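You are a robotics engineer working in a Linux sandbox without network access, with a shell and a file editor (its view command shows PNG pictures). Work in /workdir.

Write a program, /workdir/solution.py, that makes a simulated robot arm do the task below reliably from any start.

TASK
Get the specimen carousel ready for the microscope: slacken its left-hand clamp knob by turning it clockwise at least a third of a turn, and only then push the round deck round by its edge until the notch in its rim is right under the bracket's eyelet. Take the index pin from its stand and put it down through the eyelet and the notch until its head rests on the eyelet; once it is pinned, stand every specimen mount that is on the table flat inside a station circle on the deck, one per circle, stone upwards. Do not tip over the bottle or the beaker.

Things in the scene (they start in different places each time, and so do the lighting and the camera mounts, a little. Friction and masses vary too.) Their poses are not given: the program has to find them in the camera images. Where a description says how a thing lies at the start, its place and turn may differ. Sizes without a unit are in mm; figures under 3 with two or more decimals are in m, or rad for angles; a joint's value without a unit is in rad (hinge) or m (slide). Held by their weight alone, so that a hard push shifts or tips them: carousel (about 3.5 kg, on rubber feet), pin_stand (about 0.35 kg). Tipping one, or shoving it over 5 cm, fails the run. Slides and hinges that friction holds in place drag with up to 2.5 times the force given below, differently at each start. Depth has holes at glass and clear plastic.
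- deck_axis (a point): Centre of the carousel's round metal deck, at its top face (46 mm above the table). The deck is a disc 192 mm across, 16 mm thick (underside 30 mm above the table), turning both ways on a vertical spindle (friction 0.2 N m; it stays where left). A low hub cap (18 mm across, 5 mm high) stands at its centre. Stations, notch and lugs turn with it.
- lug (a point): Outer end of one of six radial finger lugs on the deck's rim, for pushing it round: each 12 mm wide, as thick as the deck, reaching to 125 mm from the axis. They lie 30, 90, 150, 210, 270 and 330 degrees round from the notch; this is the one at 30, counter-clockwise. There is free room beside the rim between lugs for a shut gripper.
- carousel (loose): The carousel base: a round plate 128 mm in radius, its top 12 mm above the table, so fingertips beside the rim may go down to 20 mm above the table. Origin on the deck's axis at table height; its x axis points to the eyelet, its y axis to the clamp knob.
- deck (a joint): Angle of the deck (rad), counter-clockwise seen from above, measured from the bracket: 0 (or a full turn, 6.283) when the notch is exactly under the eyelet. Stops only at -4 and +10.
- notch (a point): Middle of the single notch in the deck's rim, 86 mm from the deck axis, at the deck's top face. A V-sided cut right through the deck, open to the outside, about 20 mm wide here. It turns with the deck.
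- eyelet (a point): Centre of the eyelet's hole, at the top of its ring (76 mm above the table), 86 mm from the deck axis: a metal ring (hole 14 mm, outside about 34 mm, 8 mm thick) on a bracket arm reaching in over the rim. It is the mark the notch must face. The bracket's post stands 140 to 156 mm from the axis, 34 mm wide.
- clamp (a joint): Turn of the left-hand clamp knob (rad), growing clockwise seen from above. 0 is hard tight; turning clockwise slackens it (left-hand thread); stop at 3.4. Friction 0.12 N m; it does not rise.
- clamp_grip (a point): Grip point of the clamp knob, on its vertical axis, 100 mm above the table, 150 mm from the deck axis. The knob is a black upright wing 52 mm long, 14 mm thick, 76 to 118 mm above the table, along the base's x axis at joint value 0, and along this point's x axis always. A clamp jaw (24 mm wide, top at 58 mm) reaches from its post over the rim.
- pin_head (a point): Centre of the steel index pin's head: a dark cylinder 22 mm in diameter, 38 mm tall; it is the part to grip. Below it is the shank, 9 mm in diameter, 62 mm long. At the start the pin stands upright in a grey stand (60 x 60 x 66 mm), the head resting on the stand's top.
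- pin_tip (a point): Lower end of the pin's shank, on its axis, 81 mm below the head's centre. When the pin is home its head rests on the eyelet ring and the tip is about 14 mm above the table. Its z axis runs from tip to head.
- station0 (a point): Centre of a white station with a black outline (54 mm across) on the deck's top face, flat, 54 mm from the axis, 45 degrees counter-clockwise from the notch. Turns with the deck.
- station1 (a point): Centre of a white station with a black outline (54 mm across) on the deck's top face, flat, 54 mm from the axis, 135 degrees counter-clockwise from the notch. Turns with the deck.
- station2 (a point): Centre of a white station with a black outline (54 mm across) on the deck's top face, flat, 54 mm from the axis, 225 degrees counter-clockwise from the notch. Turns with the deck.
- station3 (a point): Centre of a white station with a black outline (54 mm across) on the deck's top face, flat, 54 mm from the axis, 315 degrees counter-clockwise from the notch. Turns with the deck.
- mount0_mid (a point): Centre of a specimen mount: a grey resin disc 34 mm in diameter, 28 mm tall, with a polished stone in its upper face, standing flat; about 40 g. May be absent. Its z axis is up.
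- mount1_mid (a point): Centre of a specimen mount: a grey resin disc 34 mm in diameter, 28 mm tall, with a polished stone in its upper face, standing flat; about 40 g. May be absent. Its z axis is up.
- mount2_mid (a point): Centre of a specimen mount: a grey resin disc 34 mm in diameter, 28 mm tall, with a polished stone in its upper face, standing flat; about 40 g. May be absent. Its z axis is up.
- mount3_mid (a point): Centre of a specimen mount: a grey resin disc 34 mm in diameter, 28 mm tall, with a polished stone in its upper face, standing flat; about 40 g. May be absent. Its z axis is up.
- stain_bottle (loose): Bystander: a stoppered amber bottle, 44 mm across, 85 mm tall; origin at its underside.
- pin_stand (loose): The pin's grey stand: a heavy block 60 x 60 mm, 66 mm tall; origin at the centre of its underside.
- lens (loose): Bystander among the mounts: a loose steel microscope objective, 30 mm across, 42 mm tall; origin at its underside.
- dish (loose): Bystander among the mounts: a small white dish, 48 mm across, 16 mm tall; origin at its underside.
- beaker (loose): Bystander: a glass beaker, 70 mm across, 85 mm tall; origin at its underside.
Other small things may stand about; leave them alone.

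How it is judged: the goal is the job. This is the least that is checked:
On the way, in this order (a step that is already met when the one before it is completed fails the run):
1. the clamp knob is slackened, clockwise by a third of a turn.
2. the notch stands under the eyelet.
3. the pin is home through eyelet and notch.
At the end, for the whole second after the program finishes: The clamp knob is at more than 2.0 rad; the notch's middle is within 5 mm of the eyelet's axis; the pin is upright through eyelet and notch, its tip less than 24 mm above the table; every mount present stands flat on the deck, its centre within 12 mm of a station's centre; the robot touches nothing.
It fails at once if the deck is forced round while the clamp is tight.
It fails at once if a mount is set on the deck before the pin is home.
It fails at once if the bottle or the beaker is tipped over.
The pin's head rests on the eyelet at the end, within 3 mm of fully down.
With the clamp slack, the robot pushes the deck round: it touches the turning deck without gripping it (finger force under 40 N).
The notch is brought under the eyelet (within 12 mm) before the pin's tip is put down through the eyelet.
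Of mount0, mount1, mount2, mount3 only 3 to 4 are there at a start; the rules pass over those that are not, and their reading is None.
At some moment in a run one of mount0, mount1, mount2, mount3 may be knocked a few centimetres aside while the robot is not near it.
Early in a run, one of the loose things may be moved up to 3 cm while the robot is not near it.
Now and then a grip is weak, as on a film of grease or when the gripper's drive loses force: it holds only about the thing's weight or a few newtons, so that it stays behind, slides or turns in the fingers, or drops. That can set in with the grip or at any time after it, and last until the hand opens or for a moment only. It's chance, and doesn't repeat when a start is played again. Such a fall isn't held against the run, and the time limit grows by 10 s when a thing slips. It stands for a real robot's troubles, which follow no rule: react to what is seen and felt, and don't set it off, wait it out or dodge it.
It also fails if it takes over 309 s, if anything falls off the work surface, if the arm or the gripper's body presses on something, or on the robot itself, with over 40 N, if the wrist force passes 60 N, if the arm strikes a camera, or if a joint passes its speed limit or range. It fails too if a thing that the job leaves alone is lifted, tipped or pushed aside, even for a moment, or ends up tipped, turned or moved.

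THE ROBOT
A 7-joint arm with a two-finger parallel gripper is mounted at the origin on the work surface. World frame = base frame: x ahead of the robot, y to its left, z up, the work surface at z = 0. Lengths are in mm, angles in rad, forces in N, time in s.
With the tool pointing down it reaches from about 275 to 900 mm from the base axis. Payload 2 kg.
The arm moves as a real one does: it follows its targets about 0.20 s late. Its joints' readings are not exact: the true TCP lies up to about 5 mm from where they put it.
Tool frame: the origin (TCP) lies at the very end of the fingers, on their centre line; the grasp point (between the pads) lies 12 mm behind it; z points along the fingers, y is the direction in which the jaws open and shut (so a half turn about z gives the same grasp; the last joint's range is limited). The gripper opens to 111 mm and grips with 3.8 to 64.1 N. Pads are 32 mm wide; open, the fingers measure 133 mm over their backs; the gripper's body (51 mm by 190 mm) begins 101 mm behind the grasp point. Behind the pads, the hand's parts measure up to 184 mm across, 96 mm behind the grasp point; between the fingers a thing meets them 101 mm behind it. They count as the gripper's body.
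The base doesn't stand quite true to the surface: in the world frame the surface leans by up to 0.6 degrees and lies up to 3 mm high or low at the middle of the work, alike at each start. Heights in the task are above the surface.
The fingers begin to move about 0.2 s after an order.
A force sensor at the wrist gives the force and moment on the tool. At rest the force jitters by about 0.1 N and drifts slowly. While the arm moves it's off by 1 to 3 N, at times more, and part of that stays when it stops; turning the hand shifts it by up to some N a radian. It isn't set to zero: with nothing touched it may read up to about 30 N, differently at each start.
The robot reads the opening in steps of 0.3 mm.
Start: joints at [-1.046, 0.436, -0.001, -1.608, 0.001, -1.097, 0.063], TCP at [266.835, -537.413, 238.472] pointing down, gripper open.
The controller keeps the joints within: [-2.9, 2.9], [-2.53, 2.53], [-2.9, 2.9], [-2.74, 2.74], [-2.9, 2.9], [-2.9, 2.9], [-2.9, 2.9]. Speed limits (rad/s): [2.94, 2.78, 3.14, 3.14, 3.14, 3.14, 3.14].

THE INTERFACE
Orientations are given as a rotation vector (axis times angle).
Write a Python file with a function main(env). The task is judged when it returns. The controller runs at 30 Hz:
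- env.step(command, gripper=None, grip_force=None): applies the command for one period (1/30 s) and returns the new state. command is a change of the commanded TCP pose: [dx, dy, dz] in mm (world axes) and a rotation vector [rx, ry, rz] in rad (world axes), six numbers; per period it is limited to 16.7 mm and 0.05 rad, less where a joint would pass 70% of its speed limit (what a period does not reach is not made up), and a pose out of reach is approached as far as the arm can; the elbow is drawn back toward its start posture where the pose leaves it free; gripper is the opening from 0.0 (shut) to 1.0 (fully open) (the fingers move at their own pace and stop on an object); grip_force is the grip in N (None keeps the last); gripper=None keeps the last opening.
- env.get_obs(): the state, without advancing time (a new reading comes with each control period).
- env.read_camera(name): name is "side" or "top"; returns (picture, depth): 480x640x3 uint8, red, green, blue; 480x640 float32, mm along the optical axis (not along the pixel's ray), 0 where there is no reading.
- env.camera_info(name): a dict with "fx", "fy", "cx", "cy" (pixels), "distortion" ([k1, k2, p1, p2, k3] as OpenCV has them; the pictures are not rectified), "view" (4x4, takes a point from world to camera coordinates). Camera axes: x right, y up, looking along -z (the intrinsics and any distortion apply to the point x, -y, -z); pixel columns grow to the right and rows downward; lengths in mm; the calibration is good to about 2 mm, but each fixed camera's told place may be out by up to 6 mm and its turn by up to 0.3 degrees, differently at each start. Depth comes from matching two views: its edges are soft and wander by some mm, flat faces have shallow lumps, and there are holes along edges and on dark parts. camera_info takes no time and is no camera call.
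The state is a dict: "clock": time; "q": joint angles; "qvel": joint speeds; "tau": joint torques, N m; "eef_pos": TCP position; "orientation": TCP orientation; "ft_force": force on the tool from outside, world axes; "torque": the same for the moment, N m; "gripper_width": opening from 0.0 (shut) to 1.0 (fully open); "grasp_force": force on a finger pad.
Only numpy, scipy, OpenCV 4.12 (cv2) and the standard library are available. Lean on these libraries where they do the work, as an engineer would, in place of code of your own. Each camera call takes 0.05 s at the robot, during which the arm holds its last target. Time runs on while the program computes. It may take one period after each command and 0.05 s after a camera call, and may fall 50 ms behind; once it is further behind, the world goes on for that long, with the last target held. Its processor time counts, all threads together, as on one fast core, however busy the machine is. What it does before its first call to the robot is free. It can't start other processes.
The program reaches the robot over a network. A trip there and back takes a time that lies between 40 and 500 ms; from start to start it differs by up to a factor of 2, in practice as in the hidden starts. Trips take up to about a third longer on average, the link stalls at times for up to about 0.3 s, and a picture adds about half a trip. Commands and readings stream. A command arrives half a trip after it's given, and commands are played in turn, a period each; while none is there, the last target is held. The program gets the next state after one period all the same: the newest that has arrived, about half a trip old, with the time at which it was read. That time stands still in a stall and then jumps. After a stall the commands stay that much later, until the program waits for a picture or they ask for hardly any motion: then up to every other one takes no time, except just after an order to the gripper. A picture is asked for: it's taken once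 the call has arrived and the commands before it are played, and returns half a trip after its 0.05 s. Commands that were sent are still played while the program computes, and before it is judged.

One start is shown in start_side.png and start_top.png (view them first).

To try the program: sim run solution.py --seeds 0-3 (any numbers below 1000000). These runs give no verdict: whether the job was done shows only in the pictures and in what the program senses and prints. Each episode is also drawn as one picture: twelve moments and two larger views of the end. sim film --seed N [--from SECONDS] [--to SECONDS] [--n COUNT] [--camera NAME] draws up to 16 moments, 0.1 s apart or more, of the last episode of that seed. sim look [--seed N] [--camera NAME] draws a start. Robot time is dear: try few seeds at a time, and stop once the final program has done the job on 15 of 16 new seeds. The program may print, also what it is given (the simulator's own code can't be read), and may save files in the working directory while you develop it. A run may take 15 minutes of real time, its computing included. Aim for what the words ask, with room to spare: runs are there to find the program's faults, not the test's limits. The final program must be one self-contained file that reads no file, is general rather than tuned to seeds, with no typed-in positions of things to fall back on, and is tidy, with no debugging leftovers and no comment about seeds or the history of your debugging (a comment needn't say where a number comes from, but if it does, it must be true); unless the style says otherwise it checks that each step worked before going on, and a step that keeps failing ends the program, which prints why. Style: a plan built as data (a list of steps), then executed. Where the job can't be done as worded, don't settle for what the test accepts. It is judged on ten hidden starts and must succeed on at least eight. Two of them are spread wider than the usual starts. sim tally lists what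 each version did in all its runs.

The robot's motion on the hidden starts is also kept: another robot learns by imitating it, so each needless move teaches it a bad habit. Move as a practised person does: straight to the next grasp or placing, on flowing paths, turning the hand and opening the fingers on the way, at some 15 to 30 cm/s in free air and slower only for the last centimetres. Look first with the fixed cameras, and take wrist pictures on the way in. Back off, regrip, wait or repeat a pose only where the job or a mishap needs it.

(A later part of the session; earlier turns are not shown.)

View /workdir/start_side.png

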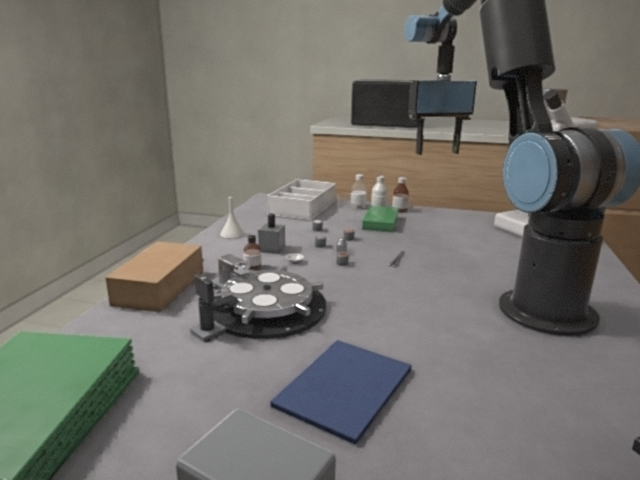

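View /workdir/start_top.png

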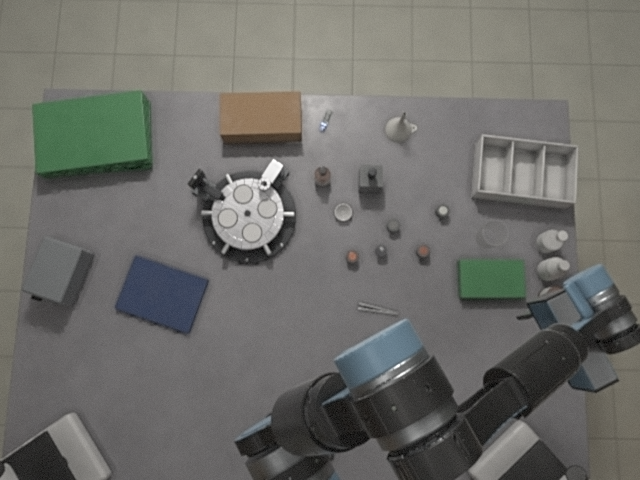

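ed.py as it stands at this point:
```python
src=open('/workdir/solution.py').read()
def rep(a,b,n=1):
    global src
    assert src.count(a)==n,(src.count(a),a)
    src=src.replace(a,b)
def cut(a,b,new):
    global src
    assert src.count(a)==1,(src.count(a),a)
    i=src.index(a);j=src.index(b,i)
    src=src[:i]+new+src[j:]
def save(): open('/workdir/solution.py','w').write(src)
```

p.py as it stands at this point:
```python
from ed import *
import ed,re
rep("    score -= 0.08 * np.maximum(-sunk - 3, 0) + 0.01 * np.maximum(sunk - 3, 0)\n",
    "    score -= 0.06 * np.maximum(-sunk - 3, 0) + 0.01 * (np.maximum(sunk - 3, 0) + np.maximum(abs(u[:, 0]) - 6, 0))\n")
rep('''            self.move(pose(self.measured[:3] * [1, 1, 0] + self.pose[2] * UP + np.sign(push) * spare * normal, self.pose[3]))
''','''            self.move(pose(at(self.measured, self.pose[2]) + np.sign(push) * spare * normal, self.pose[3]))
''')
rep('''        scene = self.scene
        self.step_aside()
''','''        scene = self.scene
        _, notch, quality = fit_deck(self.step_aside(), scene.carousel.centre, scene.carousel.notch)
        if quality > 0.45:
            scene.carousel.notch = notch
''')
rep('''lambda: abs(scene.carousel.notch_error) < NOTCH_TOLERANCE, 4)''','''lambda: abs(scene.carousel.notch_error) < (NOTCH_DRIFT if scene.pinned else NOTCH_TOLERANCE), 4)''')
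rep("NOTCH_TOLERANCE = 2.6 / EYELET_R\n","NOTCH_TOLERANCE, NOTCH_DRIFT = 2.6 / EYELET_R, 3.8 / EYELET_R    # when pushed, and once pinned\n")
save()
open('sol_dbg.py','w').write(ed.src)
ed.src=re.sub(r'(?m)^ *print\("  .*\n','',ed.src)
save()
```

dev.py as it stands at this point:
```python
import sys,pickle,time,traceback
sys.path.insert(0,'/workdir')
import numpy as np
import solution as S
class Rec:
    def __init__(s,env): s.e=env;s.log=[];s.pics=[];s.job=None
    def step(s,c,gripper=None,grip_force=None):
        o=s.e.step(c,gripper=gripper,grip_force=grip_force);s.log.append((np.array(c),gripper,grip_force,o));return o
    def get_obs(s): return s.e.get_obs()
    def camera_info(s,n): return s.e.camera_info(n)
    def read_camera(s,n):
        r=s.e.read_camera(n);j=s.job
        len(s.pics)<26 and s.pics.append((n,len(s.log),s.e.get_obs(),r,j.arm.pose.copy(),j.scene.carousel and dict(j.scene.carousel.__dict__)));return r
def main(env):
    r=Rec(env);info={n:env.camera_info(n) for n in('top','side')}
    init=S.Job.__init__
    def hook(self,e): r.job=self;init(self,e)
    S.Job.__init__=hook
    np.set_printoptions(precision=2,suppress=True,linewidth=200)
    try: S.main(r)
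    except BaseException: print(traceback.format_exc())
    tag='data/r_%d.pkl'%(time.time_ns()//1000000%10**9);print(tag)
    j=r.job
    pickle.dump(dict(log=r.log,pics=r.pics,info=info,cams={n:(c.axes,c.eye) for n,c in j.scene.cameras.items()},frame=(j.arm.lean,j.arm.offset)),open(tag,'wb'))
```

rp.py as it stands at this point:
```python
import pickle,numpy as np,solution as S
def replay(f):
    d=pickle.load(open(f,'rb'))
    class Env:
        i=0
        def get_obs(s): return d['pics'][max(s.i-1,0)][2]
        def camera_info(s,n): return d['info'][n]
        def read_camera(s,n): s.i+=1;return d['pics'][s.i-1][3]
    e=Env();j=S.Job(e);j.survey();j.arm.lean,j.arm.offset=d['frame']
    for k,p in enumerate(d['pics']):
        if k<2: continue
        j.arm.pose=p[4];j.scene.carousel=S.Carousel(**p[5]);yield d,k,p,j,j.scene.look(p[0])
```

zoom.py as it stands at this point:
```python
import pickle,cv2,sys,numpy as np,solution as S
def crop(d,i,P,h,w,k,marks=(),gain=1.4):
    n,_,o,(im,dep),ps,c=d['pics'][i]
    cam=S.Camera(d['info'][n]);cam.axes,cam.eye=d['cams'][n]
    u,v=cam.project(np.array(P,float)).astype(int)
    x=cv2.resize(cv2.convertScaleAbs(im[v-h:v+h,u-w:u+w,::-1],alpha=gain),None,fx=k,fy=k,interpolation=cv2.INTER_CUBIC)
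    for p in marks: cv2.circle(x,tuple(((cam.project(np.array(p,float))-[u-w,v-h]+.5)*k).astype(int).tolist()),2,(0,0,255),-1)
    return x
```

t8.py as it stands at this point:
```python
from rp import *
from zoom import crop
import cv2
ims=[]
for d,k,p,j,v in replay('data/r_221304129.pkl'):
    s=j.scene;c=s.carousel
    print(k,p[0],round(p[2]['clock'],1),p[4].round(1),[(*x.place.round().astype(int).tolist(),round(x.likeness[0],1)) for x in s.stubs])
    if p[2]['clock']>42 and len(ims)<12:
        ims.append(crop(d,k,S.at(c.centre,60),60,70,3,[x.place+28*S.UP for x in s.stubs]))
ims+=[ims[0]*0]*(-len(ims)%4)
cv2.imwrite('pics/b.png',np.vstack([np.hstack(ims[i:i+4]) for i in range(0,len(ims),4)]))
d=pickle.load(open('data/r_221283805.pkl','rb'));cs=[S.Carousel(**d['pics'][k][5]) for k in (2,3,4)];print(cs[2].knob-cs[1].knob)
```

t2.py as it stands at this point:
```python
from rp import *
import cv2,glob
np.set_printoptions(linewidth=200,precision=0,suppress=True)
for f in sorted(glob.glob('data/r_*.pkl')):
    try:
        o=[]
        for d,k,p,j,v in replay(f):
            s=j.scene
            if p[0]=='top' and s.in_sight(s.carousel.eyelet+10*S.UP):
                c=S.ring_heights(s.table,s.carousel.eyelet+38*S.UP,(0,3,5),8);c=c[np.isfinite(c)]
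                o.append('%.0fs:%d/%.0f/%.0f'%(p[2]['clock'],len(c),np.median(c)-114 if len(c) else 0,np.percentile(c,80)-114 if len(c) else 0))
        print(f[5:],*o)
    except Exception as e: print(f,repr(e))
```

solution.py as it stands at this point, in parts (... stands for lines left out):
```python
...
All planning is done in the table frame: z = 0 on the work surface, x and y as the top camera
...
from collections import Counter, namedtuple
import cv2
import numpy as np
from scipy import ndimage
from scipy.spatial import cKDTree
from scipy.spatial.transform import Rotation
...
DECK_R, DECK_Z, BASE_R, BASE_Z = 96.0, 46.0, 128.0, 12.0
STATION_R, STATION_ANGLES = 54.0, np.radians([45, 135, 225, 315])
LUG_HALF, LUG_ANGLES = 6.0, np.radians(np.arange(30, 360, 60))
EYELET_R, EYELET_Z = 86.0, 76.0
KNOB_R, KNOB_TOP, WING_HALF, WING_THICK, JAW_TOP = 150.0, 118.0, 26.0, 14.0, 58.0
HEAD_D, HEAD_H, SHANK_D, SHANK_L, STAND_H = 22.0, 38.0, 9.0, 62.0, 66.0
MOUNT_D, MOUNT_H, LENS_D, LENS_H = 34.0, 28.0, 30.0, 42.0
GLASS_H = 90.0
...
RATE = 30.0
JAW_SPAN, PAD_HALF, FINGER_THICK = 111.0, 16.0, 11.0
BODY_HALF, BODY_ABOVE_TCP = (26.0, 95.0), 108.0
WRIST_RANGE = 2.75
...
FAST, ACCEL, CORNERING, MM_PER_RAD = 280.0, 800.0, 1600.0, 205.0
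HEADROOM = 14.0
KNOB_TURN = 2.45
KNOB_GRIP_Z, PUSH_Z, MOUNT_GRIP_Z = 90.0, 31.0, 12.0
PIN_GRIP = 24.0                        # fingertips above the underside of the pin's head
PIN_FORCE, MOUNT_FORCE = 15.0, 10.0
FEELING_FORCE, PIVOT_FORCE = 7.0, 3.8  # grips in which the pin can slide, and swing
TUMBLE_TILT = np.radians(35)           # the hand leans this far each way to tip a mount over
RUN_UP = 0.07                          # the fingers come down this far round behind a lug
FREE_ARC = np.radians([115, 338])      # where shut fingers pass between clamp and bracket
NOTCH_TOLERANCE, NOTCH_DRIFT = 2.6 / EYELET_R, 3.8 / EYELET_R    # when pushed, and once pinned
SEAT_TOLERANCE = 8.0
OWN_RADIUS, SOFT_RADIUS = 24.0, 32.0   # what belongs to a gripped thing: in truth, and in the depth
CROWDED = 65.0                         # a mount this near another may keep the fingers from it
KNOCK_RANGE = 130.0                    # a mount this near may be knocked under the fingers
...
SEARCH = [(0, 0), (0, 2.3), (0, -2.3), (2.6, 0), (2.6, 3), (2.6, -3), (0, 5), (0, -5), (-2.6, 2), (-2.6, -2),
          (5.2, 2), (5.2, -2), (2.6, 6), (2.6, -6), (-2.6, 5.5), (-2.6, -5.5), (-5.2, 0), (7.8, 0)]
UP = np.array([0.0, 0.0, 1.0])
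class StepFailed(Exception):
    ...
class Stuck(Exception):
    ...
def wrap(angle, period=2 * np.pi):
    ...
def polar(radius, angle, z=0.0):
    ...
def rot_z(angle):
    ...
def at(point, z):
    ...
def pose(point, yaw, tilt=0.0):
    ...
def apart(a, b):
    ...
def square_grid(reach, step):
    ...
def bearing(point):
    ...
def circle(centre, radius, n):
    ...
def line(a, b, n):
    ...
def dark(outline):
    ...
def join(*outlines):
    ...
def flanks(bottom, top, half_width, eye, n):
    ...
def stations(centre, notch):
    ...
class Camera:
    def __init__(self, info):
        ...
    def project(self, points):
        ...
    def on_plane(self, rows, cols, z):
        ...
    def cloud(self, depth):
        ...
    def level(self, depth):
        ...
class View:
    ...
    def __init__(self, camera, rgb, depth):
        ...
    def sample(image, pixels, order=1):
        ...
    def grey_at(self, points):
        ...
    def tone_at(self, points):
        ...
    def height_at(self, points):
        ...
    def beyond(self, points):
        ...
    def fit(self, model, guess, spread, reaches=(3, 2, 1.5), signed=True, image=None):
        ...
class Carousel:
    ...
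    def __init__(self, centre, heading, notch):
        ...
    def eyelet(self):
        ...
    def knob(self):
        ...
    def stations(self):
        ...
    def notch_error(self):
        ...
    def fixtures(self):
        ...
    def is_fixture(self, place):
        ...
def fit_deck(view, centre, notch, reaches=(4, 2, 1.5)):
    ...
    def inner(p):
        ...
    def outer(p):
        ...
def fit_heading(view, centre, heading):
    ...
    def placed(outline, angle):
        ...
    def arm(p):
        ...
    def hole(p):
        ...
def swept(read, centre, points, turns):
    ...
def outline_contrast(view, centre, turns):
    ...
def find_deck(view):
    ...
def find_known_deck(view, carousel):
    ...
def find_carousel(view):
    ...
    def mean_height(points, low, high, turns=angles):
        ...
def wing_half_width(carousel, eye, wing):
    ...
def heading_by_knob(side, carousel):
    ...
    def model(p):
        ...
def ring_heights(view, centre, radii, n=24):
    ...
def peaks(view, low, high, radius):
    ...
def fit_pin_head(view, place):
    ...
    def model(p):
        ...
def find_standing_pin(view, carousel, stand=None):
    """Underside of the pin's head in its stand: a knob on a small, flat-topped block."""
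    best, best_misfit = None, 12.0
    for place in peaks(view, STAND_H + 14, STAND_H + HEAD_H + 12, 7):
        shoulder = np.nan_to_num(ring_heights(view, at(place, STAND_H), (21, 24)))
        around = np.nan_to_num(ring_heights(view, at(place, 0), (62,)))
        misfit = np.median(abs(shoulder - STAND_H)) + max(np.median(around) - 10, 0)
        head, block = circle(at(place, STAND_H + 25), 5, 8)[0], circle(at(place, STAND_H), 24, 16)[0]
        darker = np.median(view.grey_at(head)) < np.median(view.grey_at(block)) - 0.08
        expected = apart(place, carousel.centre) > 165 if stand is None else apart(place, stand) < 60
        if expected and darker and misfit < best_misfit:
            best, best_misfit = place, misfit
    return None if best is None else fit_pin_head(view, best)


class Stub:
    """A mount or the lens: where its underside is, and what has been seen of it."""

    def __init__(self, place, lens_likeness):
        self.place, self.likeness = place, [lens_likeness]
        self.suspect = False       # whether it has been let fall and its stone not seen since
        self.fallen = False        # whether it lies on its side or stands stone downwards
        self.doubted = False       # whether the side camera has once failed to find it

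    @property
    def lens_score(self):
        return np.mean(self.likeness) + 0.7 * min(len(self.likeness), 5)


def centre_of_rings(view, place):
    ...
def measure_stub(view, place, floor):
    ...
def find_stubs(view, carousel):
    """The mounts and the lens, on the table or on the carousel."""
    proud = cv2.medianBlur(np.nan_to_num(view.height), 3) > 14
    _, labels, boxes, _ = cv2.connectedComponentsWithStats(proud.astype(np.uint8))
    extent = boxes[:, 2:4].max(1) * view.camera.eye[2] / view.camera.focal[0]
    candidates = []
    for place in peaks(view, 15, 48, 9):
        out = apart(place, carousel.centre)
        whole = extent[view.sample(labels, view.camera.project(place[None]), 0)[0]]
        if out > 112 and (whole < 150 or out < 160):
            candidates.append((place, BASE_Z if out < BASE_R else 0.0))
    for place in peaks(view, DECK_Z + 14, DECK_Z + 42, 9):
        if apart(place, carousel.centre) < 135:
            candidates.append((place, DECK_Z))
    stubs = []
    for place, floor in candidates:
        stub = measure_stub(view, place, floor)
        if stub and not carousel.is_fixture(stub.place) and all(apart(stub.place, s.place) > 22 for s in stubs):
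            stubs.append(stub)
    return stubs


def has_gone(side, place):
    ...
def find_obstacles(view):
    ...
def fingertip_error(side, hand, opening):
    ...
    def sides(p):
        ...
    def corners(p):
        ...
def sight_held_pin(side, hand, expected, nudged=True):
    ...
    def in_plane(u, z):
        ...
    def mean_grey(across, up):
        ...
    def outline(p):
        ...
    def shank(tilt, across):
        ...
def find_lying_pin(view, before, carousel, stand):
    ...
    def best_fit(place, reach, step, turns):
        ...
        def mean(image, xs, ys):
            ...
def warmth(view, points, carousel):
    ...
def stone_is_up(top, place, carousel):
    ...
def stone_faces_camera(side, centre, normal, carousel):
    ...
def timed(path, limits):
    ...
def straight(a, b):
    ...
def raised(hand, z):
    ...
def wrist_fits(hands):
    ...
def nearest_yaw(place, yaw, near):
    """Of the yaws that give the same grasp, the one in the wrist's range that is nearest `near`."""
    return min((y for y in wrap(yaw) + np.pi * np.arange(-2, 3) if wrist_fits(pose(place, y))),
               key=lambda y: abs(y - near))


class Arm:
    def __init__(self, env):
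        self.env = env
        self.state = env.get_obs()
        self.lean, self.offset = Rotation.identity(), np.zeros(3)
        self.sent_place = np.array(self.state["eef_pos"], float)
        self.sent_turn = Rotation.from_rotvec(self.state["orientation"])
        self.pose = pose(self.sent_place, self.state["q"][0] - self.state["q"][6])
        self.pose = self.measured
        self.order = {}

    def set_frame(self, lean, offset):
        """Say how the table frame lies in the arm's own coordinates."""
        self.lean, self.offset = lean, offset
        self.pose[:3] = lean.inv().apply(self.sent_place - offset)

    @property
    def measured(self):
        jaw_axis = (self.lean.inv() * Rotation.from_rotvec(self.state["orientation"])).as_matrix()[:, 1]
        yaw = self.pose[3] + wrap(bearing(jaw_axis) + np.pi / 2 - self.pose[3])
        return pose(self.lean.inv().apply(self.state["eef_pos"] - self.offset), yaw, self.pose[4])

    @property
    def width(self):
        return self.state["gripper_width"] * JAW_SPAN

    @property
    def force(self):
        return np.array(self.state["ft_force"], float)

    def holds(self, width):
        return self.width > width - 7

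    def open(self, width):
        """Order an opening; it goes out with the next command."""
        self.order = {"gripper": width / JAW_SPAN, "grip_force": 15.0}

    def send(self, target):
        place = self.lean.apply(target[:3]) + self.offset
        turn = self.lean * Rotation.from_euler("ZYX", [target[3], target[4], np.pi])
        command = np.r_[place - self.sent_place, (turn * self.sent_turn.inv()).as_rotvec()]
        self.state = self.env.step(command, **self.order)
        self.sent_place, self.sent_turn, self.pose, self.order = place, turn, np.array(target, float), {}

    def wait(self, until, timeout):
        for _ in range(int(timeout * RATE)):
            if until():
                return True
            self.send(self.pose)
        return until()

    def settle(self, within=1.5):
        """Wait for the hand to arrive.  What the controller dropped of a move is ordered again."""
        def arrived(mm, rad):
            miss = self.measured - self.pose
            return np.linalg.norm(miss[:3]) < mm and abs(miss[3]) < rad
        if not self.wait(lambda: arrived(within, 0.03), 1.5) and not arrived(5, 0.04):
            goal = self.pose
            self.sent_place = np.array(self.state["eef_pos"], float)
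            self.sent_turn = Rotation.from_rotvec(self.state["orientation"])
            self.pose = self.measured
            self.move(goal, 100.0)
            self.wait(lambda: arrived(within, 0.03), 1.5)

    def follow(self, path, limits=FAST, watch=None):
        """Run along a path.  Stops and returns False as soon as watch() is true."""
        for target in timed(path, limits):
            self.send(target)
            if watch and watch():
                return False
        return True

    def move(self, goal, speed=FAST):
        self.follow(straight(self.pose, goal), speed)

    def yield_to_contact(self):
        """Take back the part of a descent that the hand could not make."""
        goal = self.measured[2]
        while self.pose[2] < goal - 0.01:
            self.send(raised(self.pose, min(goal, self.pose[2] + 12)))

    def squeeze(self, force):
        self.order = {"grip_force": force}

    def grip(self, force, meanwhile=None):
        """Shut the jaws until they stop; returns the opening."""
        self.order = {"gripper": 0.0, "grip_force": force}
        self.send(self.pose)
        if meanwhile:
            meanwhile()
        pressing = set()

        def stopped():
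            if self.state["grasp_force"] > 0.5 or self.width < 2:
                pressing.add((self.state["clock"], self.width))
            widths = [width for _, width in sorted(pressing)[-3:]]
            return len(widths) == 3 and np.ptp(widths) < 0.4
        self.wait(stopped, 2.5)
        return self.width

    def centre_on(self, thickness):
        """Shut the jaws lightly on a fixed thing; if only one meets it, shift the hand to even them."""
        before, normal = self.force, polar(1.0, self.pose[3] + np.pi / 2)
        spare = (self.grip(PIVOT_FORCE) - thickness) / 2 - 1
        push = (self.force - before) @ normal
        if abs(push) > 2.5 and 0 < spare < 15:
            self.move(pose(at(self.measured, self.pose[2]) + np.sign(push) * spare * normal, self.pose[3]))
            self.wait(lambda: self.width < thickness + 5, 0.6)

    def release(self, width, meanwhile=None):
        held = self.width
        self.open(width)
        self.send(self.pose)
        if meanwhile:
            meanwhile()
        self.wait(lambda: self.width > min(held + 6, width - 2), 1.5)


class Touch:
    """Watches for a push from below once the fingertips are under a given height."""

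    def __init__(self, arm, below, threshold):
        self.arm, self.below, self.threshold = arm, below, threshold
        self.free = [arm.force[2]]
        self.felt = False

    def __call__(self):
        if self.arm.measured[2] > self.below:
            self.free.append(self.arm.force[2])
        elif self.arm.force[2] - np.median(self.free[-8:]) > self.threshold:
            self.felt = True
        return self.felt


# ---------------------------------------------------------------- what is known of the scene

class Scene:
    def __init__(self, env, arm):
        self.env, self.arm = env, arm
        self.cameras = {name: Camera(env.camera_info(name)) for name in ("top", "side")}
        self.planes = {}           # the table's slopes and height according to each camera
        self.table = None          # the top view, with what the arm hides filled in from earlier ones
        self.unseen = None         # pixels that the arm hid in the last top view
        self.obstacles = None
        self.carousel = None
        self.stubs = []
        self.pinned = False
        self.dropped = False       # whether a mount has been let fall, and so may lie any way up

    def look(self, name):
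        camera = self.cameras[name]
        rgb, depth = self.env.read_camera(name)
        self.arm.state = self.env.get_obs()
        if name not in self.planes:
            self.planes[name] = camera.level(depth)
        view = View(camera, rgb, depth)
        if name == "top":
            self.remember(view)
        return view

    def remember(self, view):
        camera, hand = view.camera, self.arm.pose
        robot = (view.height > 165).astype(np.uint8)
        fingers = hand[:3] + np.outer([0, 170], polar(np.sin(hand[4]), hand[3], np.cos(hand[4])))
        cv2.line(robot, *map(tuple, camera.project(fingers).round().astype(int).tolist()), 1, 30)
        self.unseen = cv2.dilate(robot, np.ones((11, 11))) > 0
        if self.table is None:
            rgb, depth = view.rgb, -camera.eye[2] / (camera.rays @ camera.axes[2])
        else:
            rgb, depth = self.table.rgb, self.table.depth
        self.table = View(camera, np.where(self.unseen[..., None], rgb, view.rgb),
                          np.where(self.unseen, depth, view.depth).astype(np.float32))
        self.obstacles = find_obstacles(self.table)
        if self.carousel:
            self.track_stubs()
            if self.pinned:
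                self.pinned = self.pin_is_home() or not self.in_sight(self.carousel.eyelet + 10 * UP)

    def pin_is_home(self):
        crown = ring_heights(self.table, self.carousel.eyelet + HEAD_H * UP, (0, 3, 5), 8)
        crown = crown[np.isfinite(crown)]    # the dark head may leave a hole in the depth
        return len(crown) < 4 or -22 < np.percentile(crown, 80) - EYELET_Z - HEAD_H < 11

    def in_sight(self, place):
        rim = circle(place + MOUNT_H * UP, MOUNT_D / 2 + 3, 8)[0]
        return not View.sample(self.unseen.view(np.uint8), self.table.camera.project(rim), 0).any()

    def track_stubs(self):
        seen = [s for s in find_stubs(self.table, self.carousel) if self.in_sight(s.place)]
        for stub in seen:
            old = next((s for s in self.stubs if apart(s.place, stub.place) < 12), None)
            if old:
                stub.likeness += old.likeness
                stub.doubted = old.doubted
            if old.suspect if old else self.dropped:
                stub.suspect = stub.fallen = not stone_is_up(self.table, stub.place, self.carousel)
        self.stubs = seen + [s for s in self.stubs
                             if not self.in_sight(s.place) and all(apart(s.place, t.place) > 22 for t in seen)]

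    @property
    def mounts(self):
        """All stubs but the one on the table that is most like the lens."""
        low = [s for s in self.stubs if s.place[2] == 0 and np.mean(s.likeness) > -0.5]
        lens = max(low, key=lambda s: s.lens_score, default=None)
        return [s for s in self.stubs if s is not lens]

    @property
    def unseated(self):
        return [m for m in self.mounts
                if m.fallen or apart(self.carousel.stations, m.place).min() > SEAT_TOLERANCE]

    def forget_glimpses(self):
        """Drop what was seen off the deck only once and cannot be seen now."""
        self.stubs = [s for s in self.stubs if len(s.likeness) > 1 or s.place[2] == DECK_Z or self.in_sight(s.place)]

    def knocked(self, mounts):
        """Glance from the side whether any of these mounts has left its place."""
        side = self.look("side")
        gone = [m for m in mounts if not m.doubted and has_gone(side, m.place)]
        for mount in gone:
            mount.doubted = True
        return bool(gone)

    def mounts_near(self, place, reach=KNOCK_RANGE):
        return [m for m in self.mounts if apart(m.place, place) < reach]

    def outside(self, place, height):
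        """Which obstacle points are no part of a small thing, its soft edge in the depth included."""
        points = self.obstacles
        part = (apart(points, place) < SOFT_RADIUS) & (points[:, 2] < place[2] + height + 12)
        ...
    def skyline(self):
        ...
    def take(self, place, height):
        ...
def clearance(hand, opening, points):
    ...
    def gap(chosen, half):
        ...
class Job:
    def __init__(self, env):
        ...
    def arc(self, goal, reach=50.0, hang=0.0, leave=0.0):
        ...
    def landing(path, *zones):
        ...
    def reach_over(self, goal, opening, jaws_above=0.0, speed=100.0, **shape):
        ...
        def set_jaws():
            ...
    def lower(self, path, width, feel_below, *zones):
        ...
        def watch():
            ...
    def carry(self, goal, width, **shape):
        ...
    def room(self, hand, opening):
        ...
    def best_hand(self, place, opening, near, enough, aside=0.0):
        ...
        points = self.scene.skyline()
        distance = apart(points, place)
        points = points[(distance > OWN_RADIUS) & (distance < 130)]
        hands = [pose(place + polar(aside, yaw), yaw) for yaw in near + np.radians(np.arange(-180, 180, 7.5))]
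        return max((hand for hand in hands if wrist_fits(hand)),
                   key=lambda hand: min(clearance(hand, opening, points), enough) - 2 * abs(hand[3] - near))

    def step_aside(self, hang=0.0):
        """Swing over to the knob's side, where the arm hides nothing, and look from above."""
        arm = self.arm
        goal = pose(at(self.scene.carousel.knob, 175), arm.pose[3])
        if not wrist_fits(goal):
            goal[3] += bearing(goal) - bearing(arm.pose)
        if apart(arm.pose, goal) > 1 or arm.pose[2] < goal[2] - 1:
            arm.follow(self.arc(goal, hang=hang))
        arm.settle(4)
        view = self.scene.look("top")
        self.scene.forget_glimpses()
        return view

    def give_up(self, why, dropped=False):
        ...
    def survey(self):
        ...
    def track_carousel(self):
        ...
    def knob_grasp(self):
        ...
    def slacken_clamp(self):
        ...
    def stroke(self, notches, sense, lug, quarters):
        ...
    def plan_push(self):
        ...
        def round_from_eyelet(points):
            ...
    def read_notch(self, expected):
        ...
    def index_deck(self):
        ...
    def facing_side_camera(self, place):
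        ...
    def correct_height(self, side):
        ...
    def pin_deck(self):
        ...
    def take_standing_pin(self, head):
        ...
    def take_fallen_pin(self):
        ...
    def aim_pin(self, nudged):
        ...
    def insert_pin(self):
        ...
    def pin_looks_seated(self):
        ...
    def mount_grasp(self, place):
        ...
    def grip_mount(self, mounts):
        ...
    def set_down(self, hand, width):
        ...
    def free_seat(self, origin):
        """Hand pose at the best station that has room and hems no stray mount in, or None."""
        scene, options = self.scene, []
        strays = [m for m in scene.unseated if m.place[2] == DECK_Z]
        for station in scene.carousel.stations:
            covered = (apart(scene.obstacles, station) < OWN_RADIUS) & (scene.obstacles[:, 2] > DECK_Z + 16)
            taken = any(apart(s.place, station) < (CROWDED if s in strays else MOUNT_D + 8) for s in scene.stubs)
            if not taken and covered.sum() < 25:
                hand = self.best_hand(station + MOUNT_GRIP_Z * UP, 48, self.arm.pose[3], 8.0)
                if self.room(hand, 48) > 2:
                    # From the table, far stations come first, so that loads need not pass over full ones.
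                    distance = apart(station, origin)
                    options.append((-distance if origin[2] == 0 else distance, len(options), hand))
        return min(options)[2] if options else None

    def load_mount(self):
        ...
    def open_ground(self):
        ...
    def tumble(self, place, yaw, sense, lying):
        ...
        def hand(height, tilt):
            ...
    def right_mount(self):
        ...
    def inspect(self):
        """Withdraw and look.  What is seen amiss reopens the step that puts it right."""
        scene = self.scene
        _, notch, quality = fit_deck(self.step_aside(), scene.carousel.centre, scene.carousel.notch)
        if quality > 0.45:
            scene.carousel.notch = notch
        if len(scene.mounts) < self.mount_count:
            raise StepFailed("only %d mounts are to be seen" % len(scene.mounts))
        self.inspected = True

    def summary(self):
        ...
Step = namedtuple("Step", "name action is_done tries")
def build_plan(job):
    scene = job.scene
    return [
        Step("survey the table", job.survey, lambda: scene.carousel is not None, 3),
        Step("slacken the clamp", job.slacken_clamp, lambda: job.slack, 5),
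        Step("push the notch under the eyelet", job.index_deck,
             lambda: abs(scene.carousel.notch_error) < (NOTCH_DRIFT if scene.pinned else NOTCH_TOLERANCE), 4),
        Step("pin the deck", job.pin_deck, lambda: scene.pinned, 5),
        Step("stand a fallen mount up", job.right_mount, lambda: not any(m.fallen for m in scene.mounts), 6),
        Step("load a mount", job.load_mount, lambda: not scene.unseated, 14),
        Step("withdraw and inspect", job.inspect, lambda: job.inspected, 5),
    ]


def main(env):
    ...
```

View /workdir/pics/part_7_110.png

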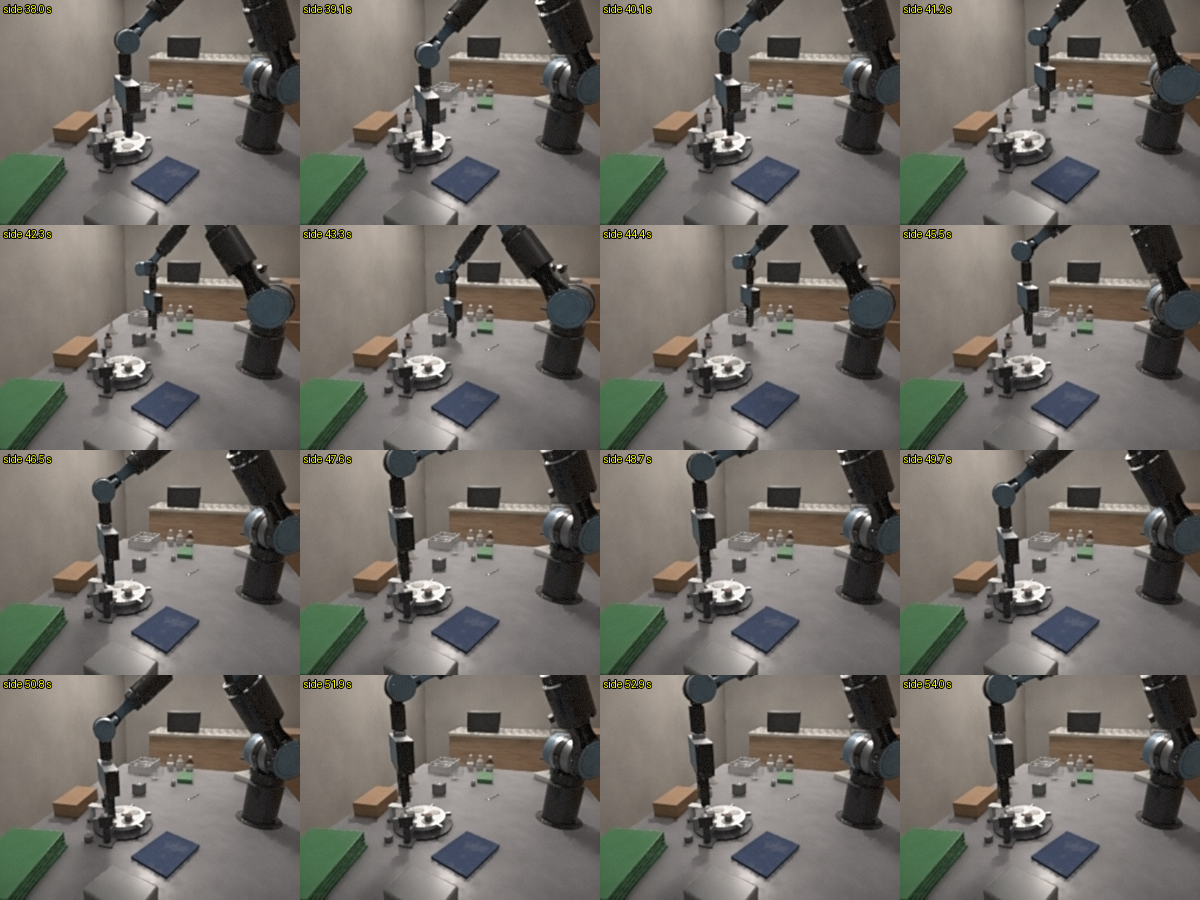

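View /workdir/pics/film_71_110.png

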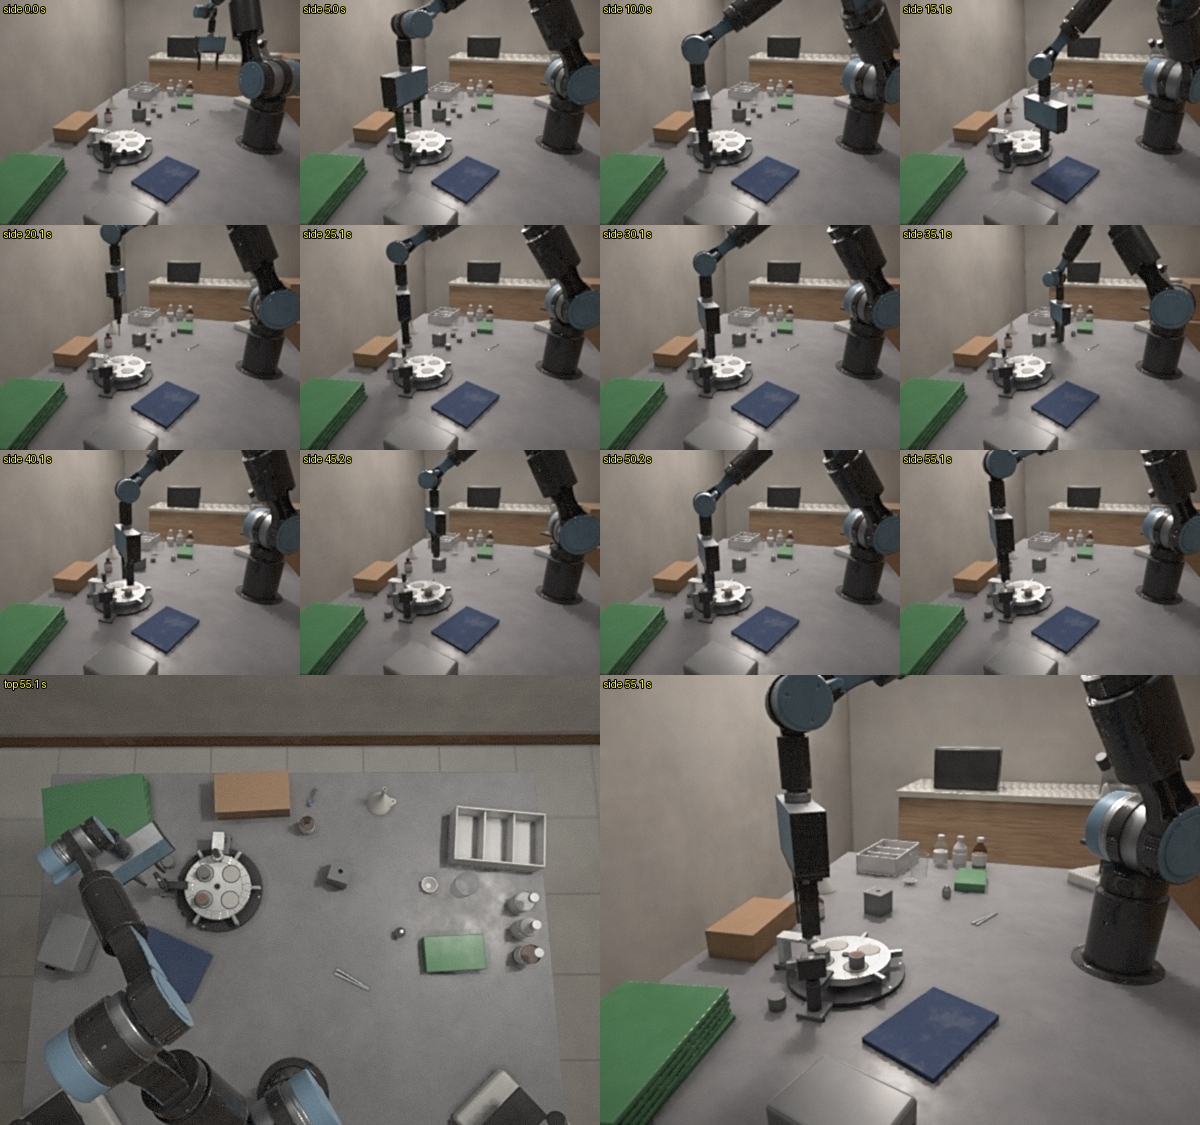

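```bash
cd /workdir && cat > p.py <<'E'
from ed import *
cut("    def forget_glimpses(self):","    def knocked(",'''    def forget_doubted(self):
        """Drop what the side camera has failed to find and the top camera cannot confirm."""
        self.stubs = [s for s in self.stubs if not s.doubted or self.in_sight(s.place)]

''')
rep("self.scene.forget_glimpses()","self.scene.forget_doubted()")
cut("    def track_stubs(self):","    @property\n    def mounts",'''    def track_stubs(self):
        known = self.stubs
        seen = [s for s in find_stubs(self.table, self.carousel) if self.in_sight(s.place)]
        self.stubs = seen + [s for s in known
                             if not self.in_sight(s.place) and all(apart(s.place, t.place) > 22 for t in seen)]
        self.dropped |= sum(s.on_deck for s in self.stubs) < sum(s.on_deck for s in known)
        for stub in seen:
            old = next((s for s in known if apart(s.place, stub.place) < 12), None)
            if old:
                stub.likeness += old.likeness
                stub.doubted = old.doubted
            if old.suspect if old else self.dropped:
                stub.suspect = stub.fallen = not stone_is_up(self.table, stub.place, self.carousel)

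''')
rep('''    @property
    def lens_score(self):''','''    @property
    def on_deck(self):
        return self.place[2] == DECK_Z

    @property
    def lens_score(self):''')
rep("if m.place[2] == DECK_Z]","if m.on_deck]")
rep("# whether a mount has been let fall, and so may lie any way up","# whether a mount has had a fall, and so may lie any way up")
rep("(whole < 150 or out < 160)","(whole < 150 or out < 200)")
rep('''    def step_aside(self, hang=0.0):
        """Swing over to the knob's side, where the arm hides nothing, and look from above."""
        arm = self.arm
        goal = pose(at(self.scene.carousel.knob, 175), arm.pose[3])
''','''    def step_aside(self, hang=0.0, over=None):
        """Swing out of the top camera's way, as a rule over the knob, and look."""
        arm = self.arm
        goal = pose(at(self.scene.carousel.knob if over is None else over, 175), arm.pose[3])
''')
rep('''        if len(scene.mounts) < self.mount_count:
            raise''','''        if len(scene.mounts) < self.mount_count:
            self.step_aside(over=self.stand)    # it may have fallen where the arm now hides it
        if len(scene.mounts) < self.mount_count:
            raise''')
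rep('''lambda: job.inspected, 5)''','''lambda: job.inspected, 6)''')
save()
E
python p.py; sim run dev.py --seeds 110
```

```text
seed 110: ran (103.87 s, 0.93 s of it while the program computed)
  peaks (forces smoothed over 0.04 s; joint_speed as a share of its limit): {'wrist_N': 29.94, 'joint_speed': 0.49}
  printed:
      0.5 s  survey the table: done
      9.7 s  slacken the clamp: done
     14.7 s  push the notch under the eyelet: done
     24.4 s  pin the deck: done
     31.2 s  load a mount: done
     37.1 s  load a mount: a mount has moved
     47.8 s  load a mount: done
     56.3 s  load a mount: done
     92.9 s  stand a fallen mount up: done
    100.3 s  load a mount: done
    102.4 s  withdraw and inspect: done
    The carousel is ready: knob turned 2.42 rad, notch 0.4 mm off the eyelet, pin home, 3 mounts within 7.5 mm of centre.
    data/r_221925406.pkl
seed 110 drawn, picture: /workdir/pics/film_72_110.png
1 run
```

```bash
cd /workdir && cat > t8.py <<'E'
from rp import *
from zoom import crop
import cv2
ims=[]
for d,k,p,j,v in replay('data/r_221925406.pkl'):
    s=j.scene;c=s.carousel
    if p[2]['clock']>30:
        print(k,p[0],round(p[2]['clock'],1),p[4].round(1).tolist(),[(*x.place.round().astype(int).tolist(),x.fallen) for x in s.stubs])
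        if p[0]=='top' or 60<p[2]['clock']<90: ims.append(crop(d,k,S.at(c.centre,30),70,110,2.2,[]))
print(c.stations)
ims=ims[:12];ims+=[ims[0]*0]*(-len(ims)%4)
cv2.imwrite('pics/b.png',np.vstack([np.hstack(ims[i:i+4]) for i in range(0,len(ims),4)]))
E
python t8.py
```

View /workdir/pics/b.png

View /workdir/pics/film_72_110.png

```text
9 top 31.1 [605.6, 254.2, 60.9, 0.2, 0.0] [(560, -265, 0, False), (498, -190, 0, False), (428, -298, 0, False)]
10 side 34.0 [498.1, -190.4, 54.0, 0.2, 0.0] [(560, -265, 0, False), (498, -190, 0, False), (428, -298, 0, False)]
11 top 37.1 [571.1, 366.6, 175.0, 0.2, 0.0] [(560, -265, 0, False), (498, -190, 0, False), (429, -300, 0, False), (605, 254, 46, False)]
12 side 40.0 [498.3, -190.2, 54.0, 0.2, 0.0] [(560, -265, 0, False), (498, -190, 0, False), (429, -300, 0, False), (605, 254, 46, False)]
13 top 41.1 [498.3, -190.2, 12.0, 0.2, 0.0] [(432, -304, 0, False), (605, 254, 46, False), (560, -265, 0, False), (498, -190, 0, False)]
14 side 43.8 [529.2, 255.5, 100.0, 0.2, 0.0] [(432, -304, 0, False), (605, 254, 46, False), (560, -265, 0, False), (498, -190, 0, False)]
15 top 45.4 [571.1, 366.6, 175.0, 0.2, 0.0] [(559, -265, 0, False), (429, -299, 0, False)]
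16 top 47.7 [605.6, 254.2, 61.2, 0.2, 0.0] [(559, -265, 0, False), (435, -311, 0, True)]
17 side 50.8 [558.7, -265.0, 54.0, 0.2, 0.0] [(559, -265, 0, False), (435, -311, 0, True)]
18 top 51.8 [558.7, -265.0, 12.0, 0.2, 0.0] [(651, 365, 0, True), (429, -299, 0, True), (604, 254, 46, False), (559, -265, 0, False)]
19 side 54.9 [529.2, 255.5, 100.0, 0.2, 0.0] [(651, 365, 0, True), (429, -299, 0, True), (604, 254, 46, False), (559, -265, 0, False)]
20 top 56.2 [529.2, 255.5, 60.5, 0.2, 0.0] [(435, -311, 0, True), (651, 365, 0, True), (604, 254, 46, False)]
21 side 58.4 [651.2, 364.9, 54.0, -0.6, 0.0] [(435, -311, 0, True), (651, 365, 0, True), (604, 254, 46, False)]
22 top 59.5 [651.2, 364.9, 12.0, -0.6, 0.0] [(435, -311, 0, True), (604, 254, 46, False), (523, 253, 46, False), (651, 365, 0, True)]
23 top 92.9 [571.1, 366.6, 175.0, -1.6, 0.0] [(435, -310, 0, True), (381, -27, 0, False), (604, 254, 46, False), (523, 253, 46, False), (651, 365, 0, True)]
24 side 95.4 [381.0, -26.8, 54.0, -1.6, 0.0] [(435, -310, 0, True), (381, -27, 0, False), (604, 254, 46, False), (523, 253, 46, False), (651, 365, 0, True)]
25 top 96.5 [381.0, -26.8, 12.0, -1.6, 0.0] [(432, -302, 0, True), (605, 254, 46, False), (523, 254, 46, False), (381, -27, 0, False)]
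[[605.59209738 254.23626088  46.        ]
 [529.23555901 255.53204201  46.        ]
 [527.93977789 179.17550364  46.        ]
 [604.29631626 177.87972251  46.        ]]
```

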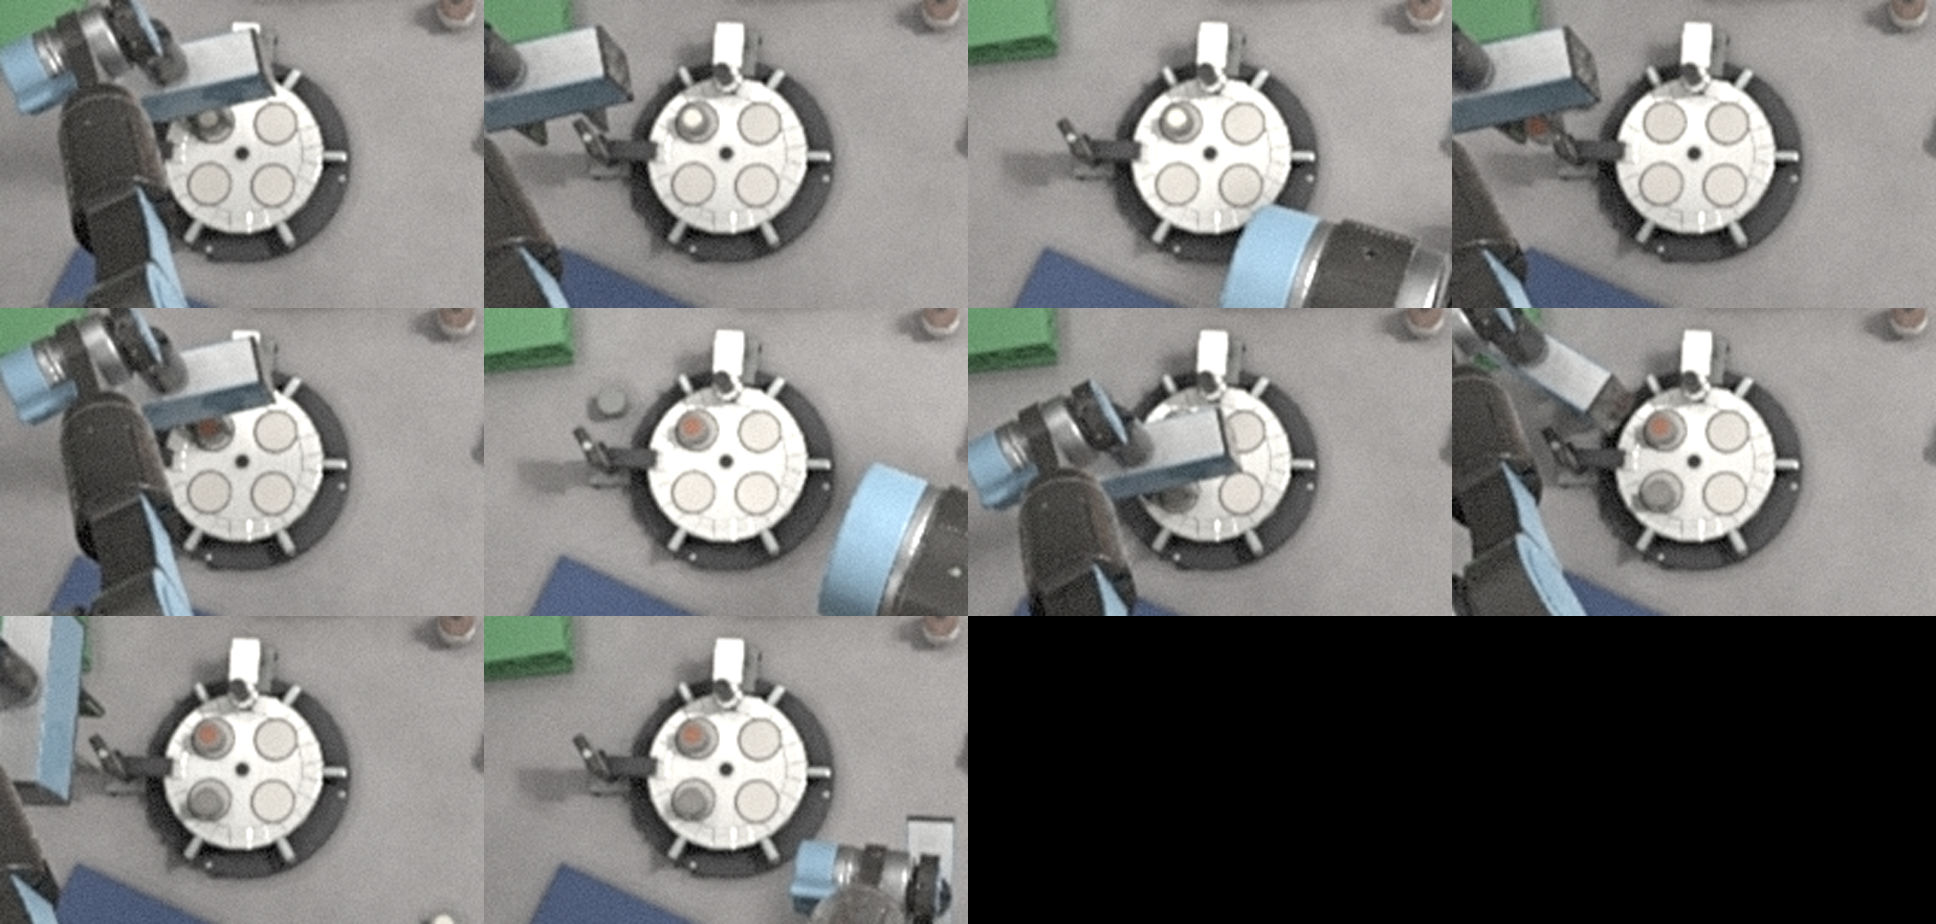

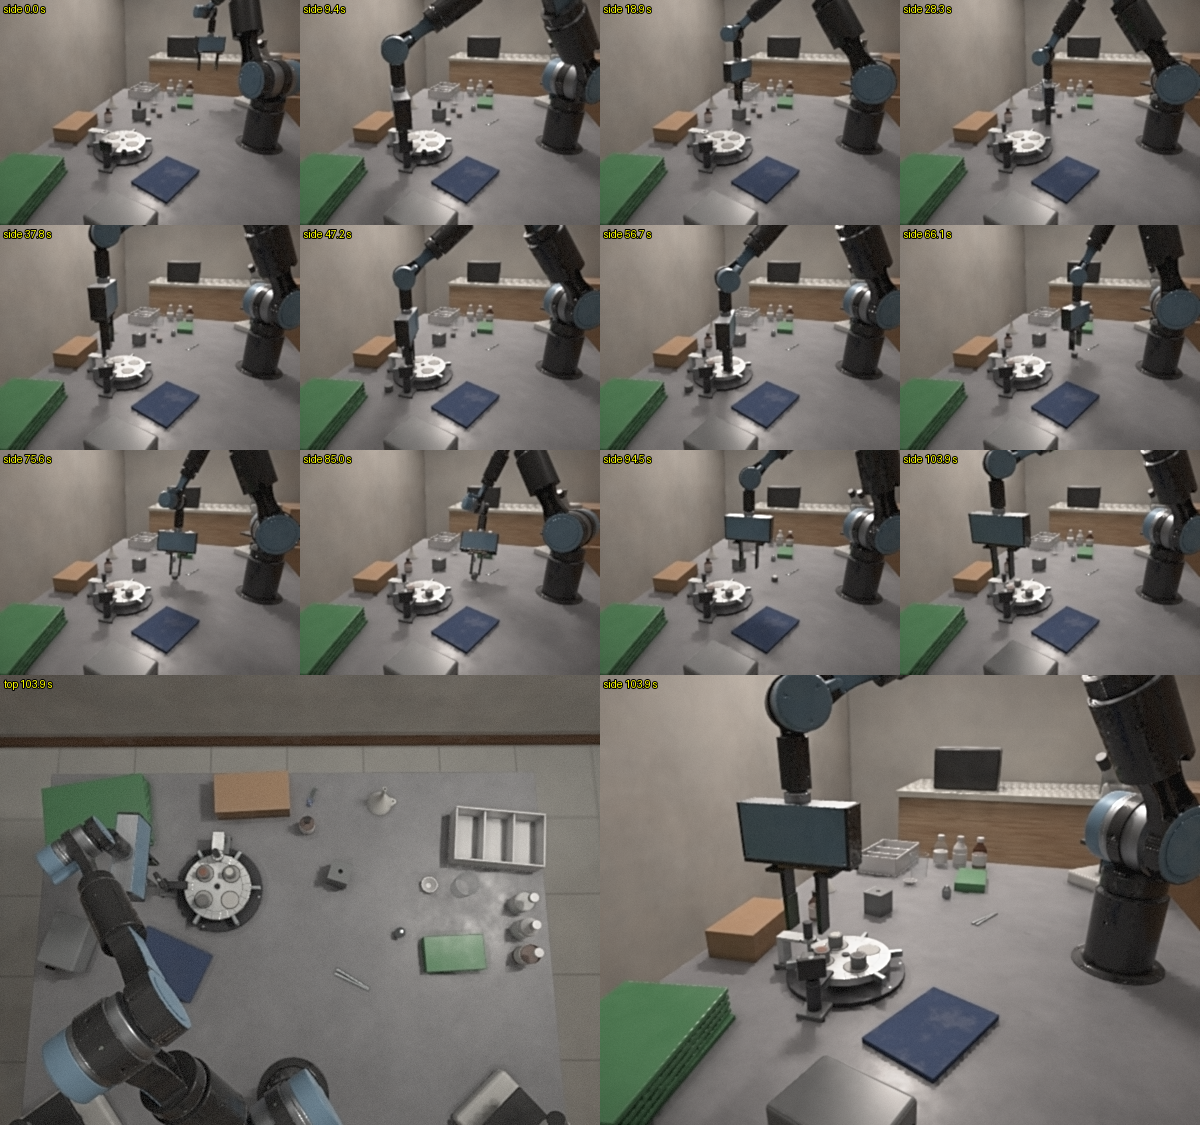

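```bash
cd /workdir && cat > t8.py <<'E'
from rp import *
from zoom import crop
import cv2,glob
np.set_printoptions(precision=0,suppress=True,linewidth=200)
ims=[];n=0;V=[]
for f in sorted(glob.glob('data/r_*.pkl')):
  try:
    for d,k,p,j,v in replay(f):
        s=j.scene
        if p[0]=='side' and (abs(p[4][2]-54)<1 or abs(p[4][2]-100)<1):
            for m in s.mounts_near(p[4]):
                toward = S.polar(1.0, S.bearing(v.camera.eye - m.place))
                wall = np.array([m.place + 17 * toward + a * np.cross(toward, S.UP) + z * S.UP for a in (-6, 0, 6) for z in (17, 21, 25)])
                b=v.beyond(wall);V.append(np.nanmedian(b))
                if np.nanmedian(b)>11:
                    print(len(ims),f[7:-4],k,m.place,b,np.nanmedian(b).round());ims.append(crop(d,k,m.place+20*S.UP,25,25,4,wall))
  except TypeError: pass
print(len(V),np.nanpercentile(V,[5,25,50,75,90]))
ims+=[ims[0]*0]*(-len(ims)%9)
cv2.imwrite('pics/b.png',np.vstack([np.hstack(ims[i:i+9]) for i in range(0,len(ims),9)]))
E
python t8.py 2>/dev/null
```

View /workdir/pics/b.png

```text
0 218636035 24 [445. 232.  46.] [34. 42. 48. 28. 37. 46. 31. 39. 47.] 39.0
1 218645192 21 [556.  98.  46.] [38. 44. 51. 37. 43. 56. 33. 46. 53.] 44.0
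2 219170978 15 [ 518. -259.    0.] [49. 67. 68. 40. 67. 74. 45. 59. 68.] 67.0
3 219895627 13 [553.  86.  46.] [156. 165. 183. 153. 167. 182.  nan 152. 179.] 166.0
4 221304129 20 [560. 238.  46.] [32. 39. 47. 33. 39. 49. 33. 38. 50.] 39.0
5 221925406 10 [ 428. -298.    0.] [32. 27. 40. 21. 20. 12. 23. 19. 20.] 21.0
6 221925406 12 [ 429. -300.    0.] [33. 32. 32. 21. 21. 21. 16. 21. 15.] 21.0
7 221925406 14 [605. 254.  46.] [  nan   27.   33. -107.   nan   nan -102.   nan   39.] 27.0
202 [-95.  -2.  -0.   1.   5.]
```

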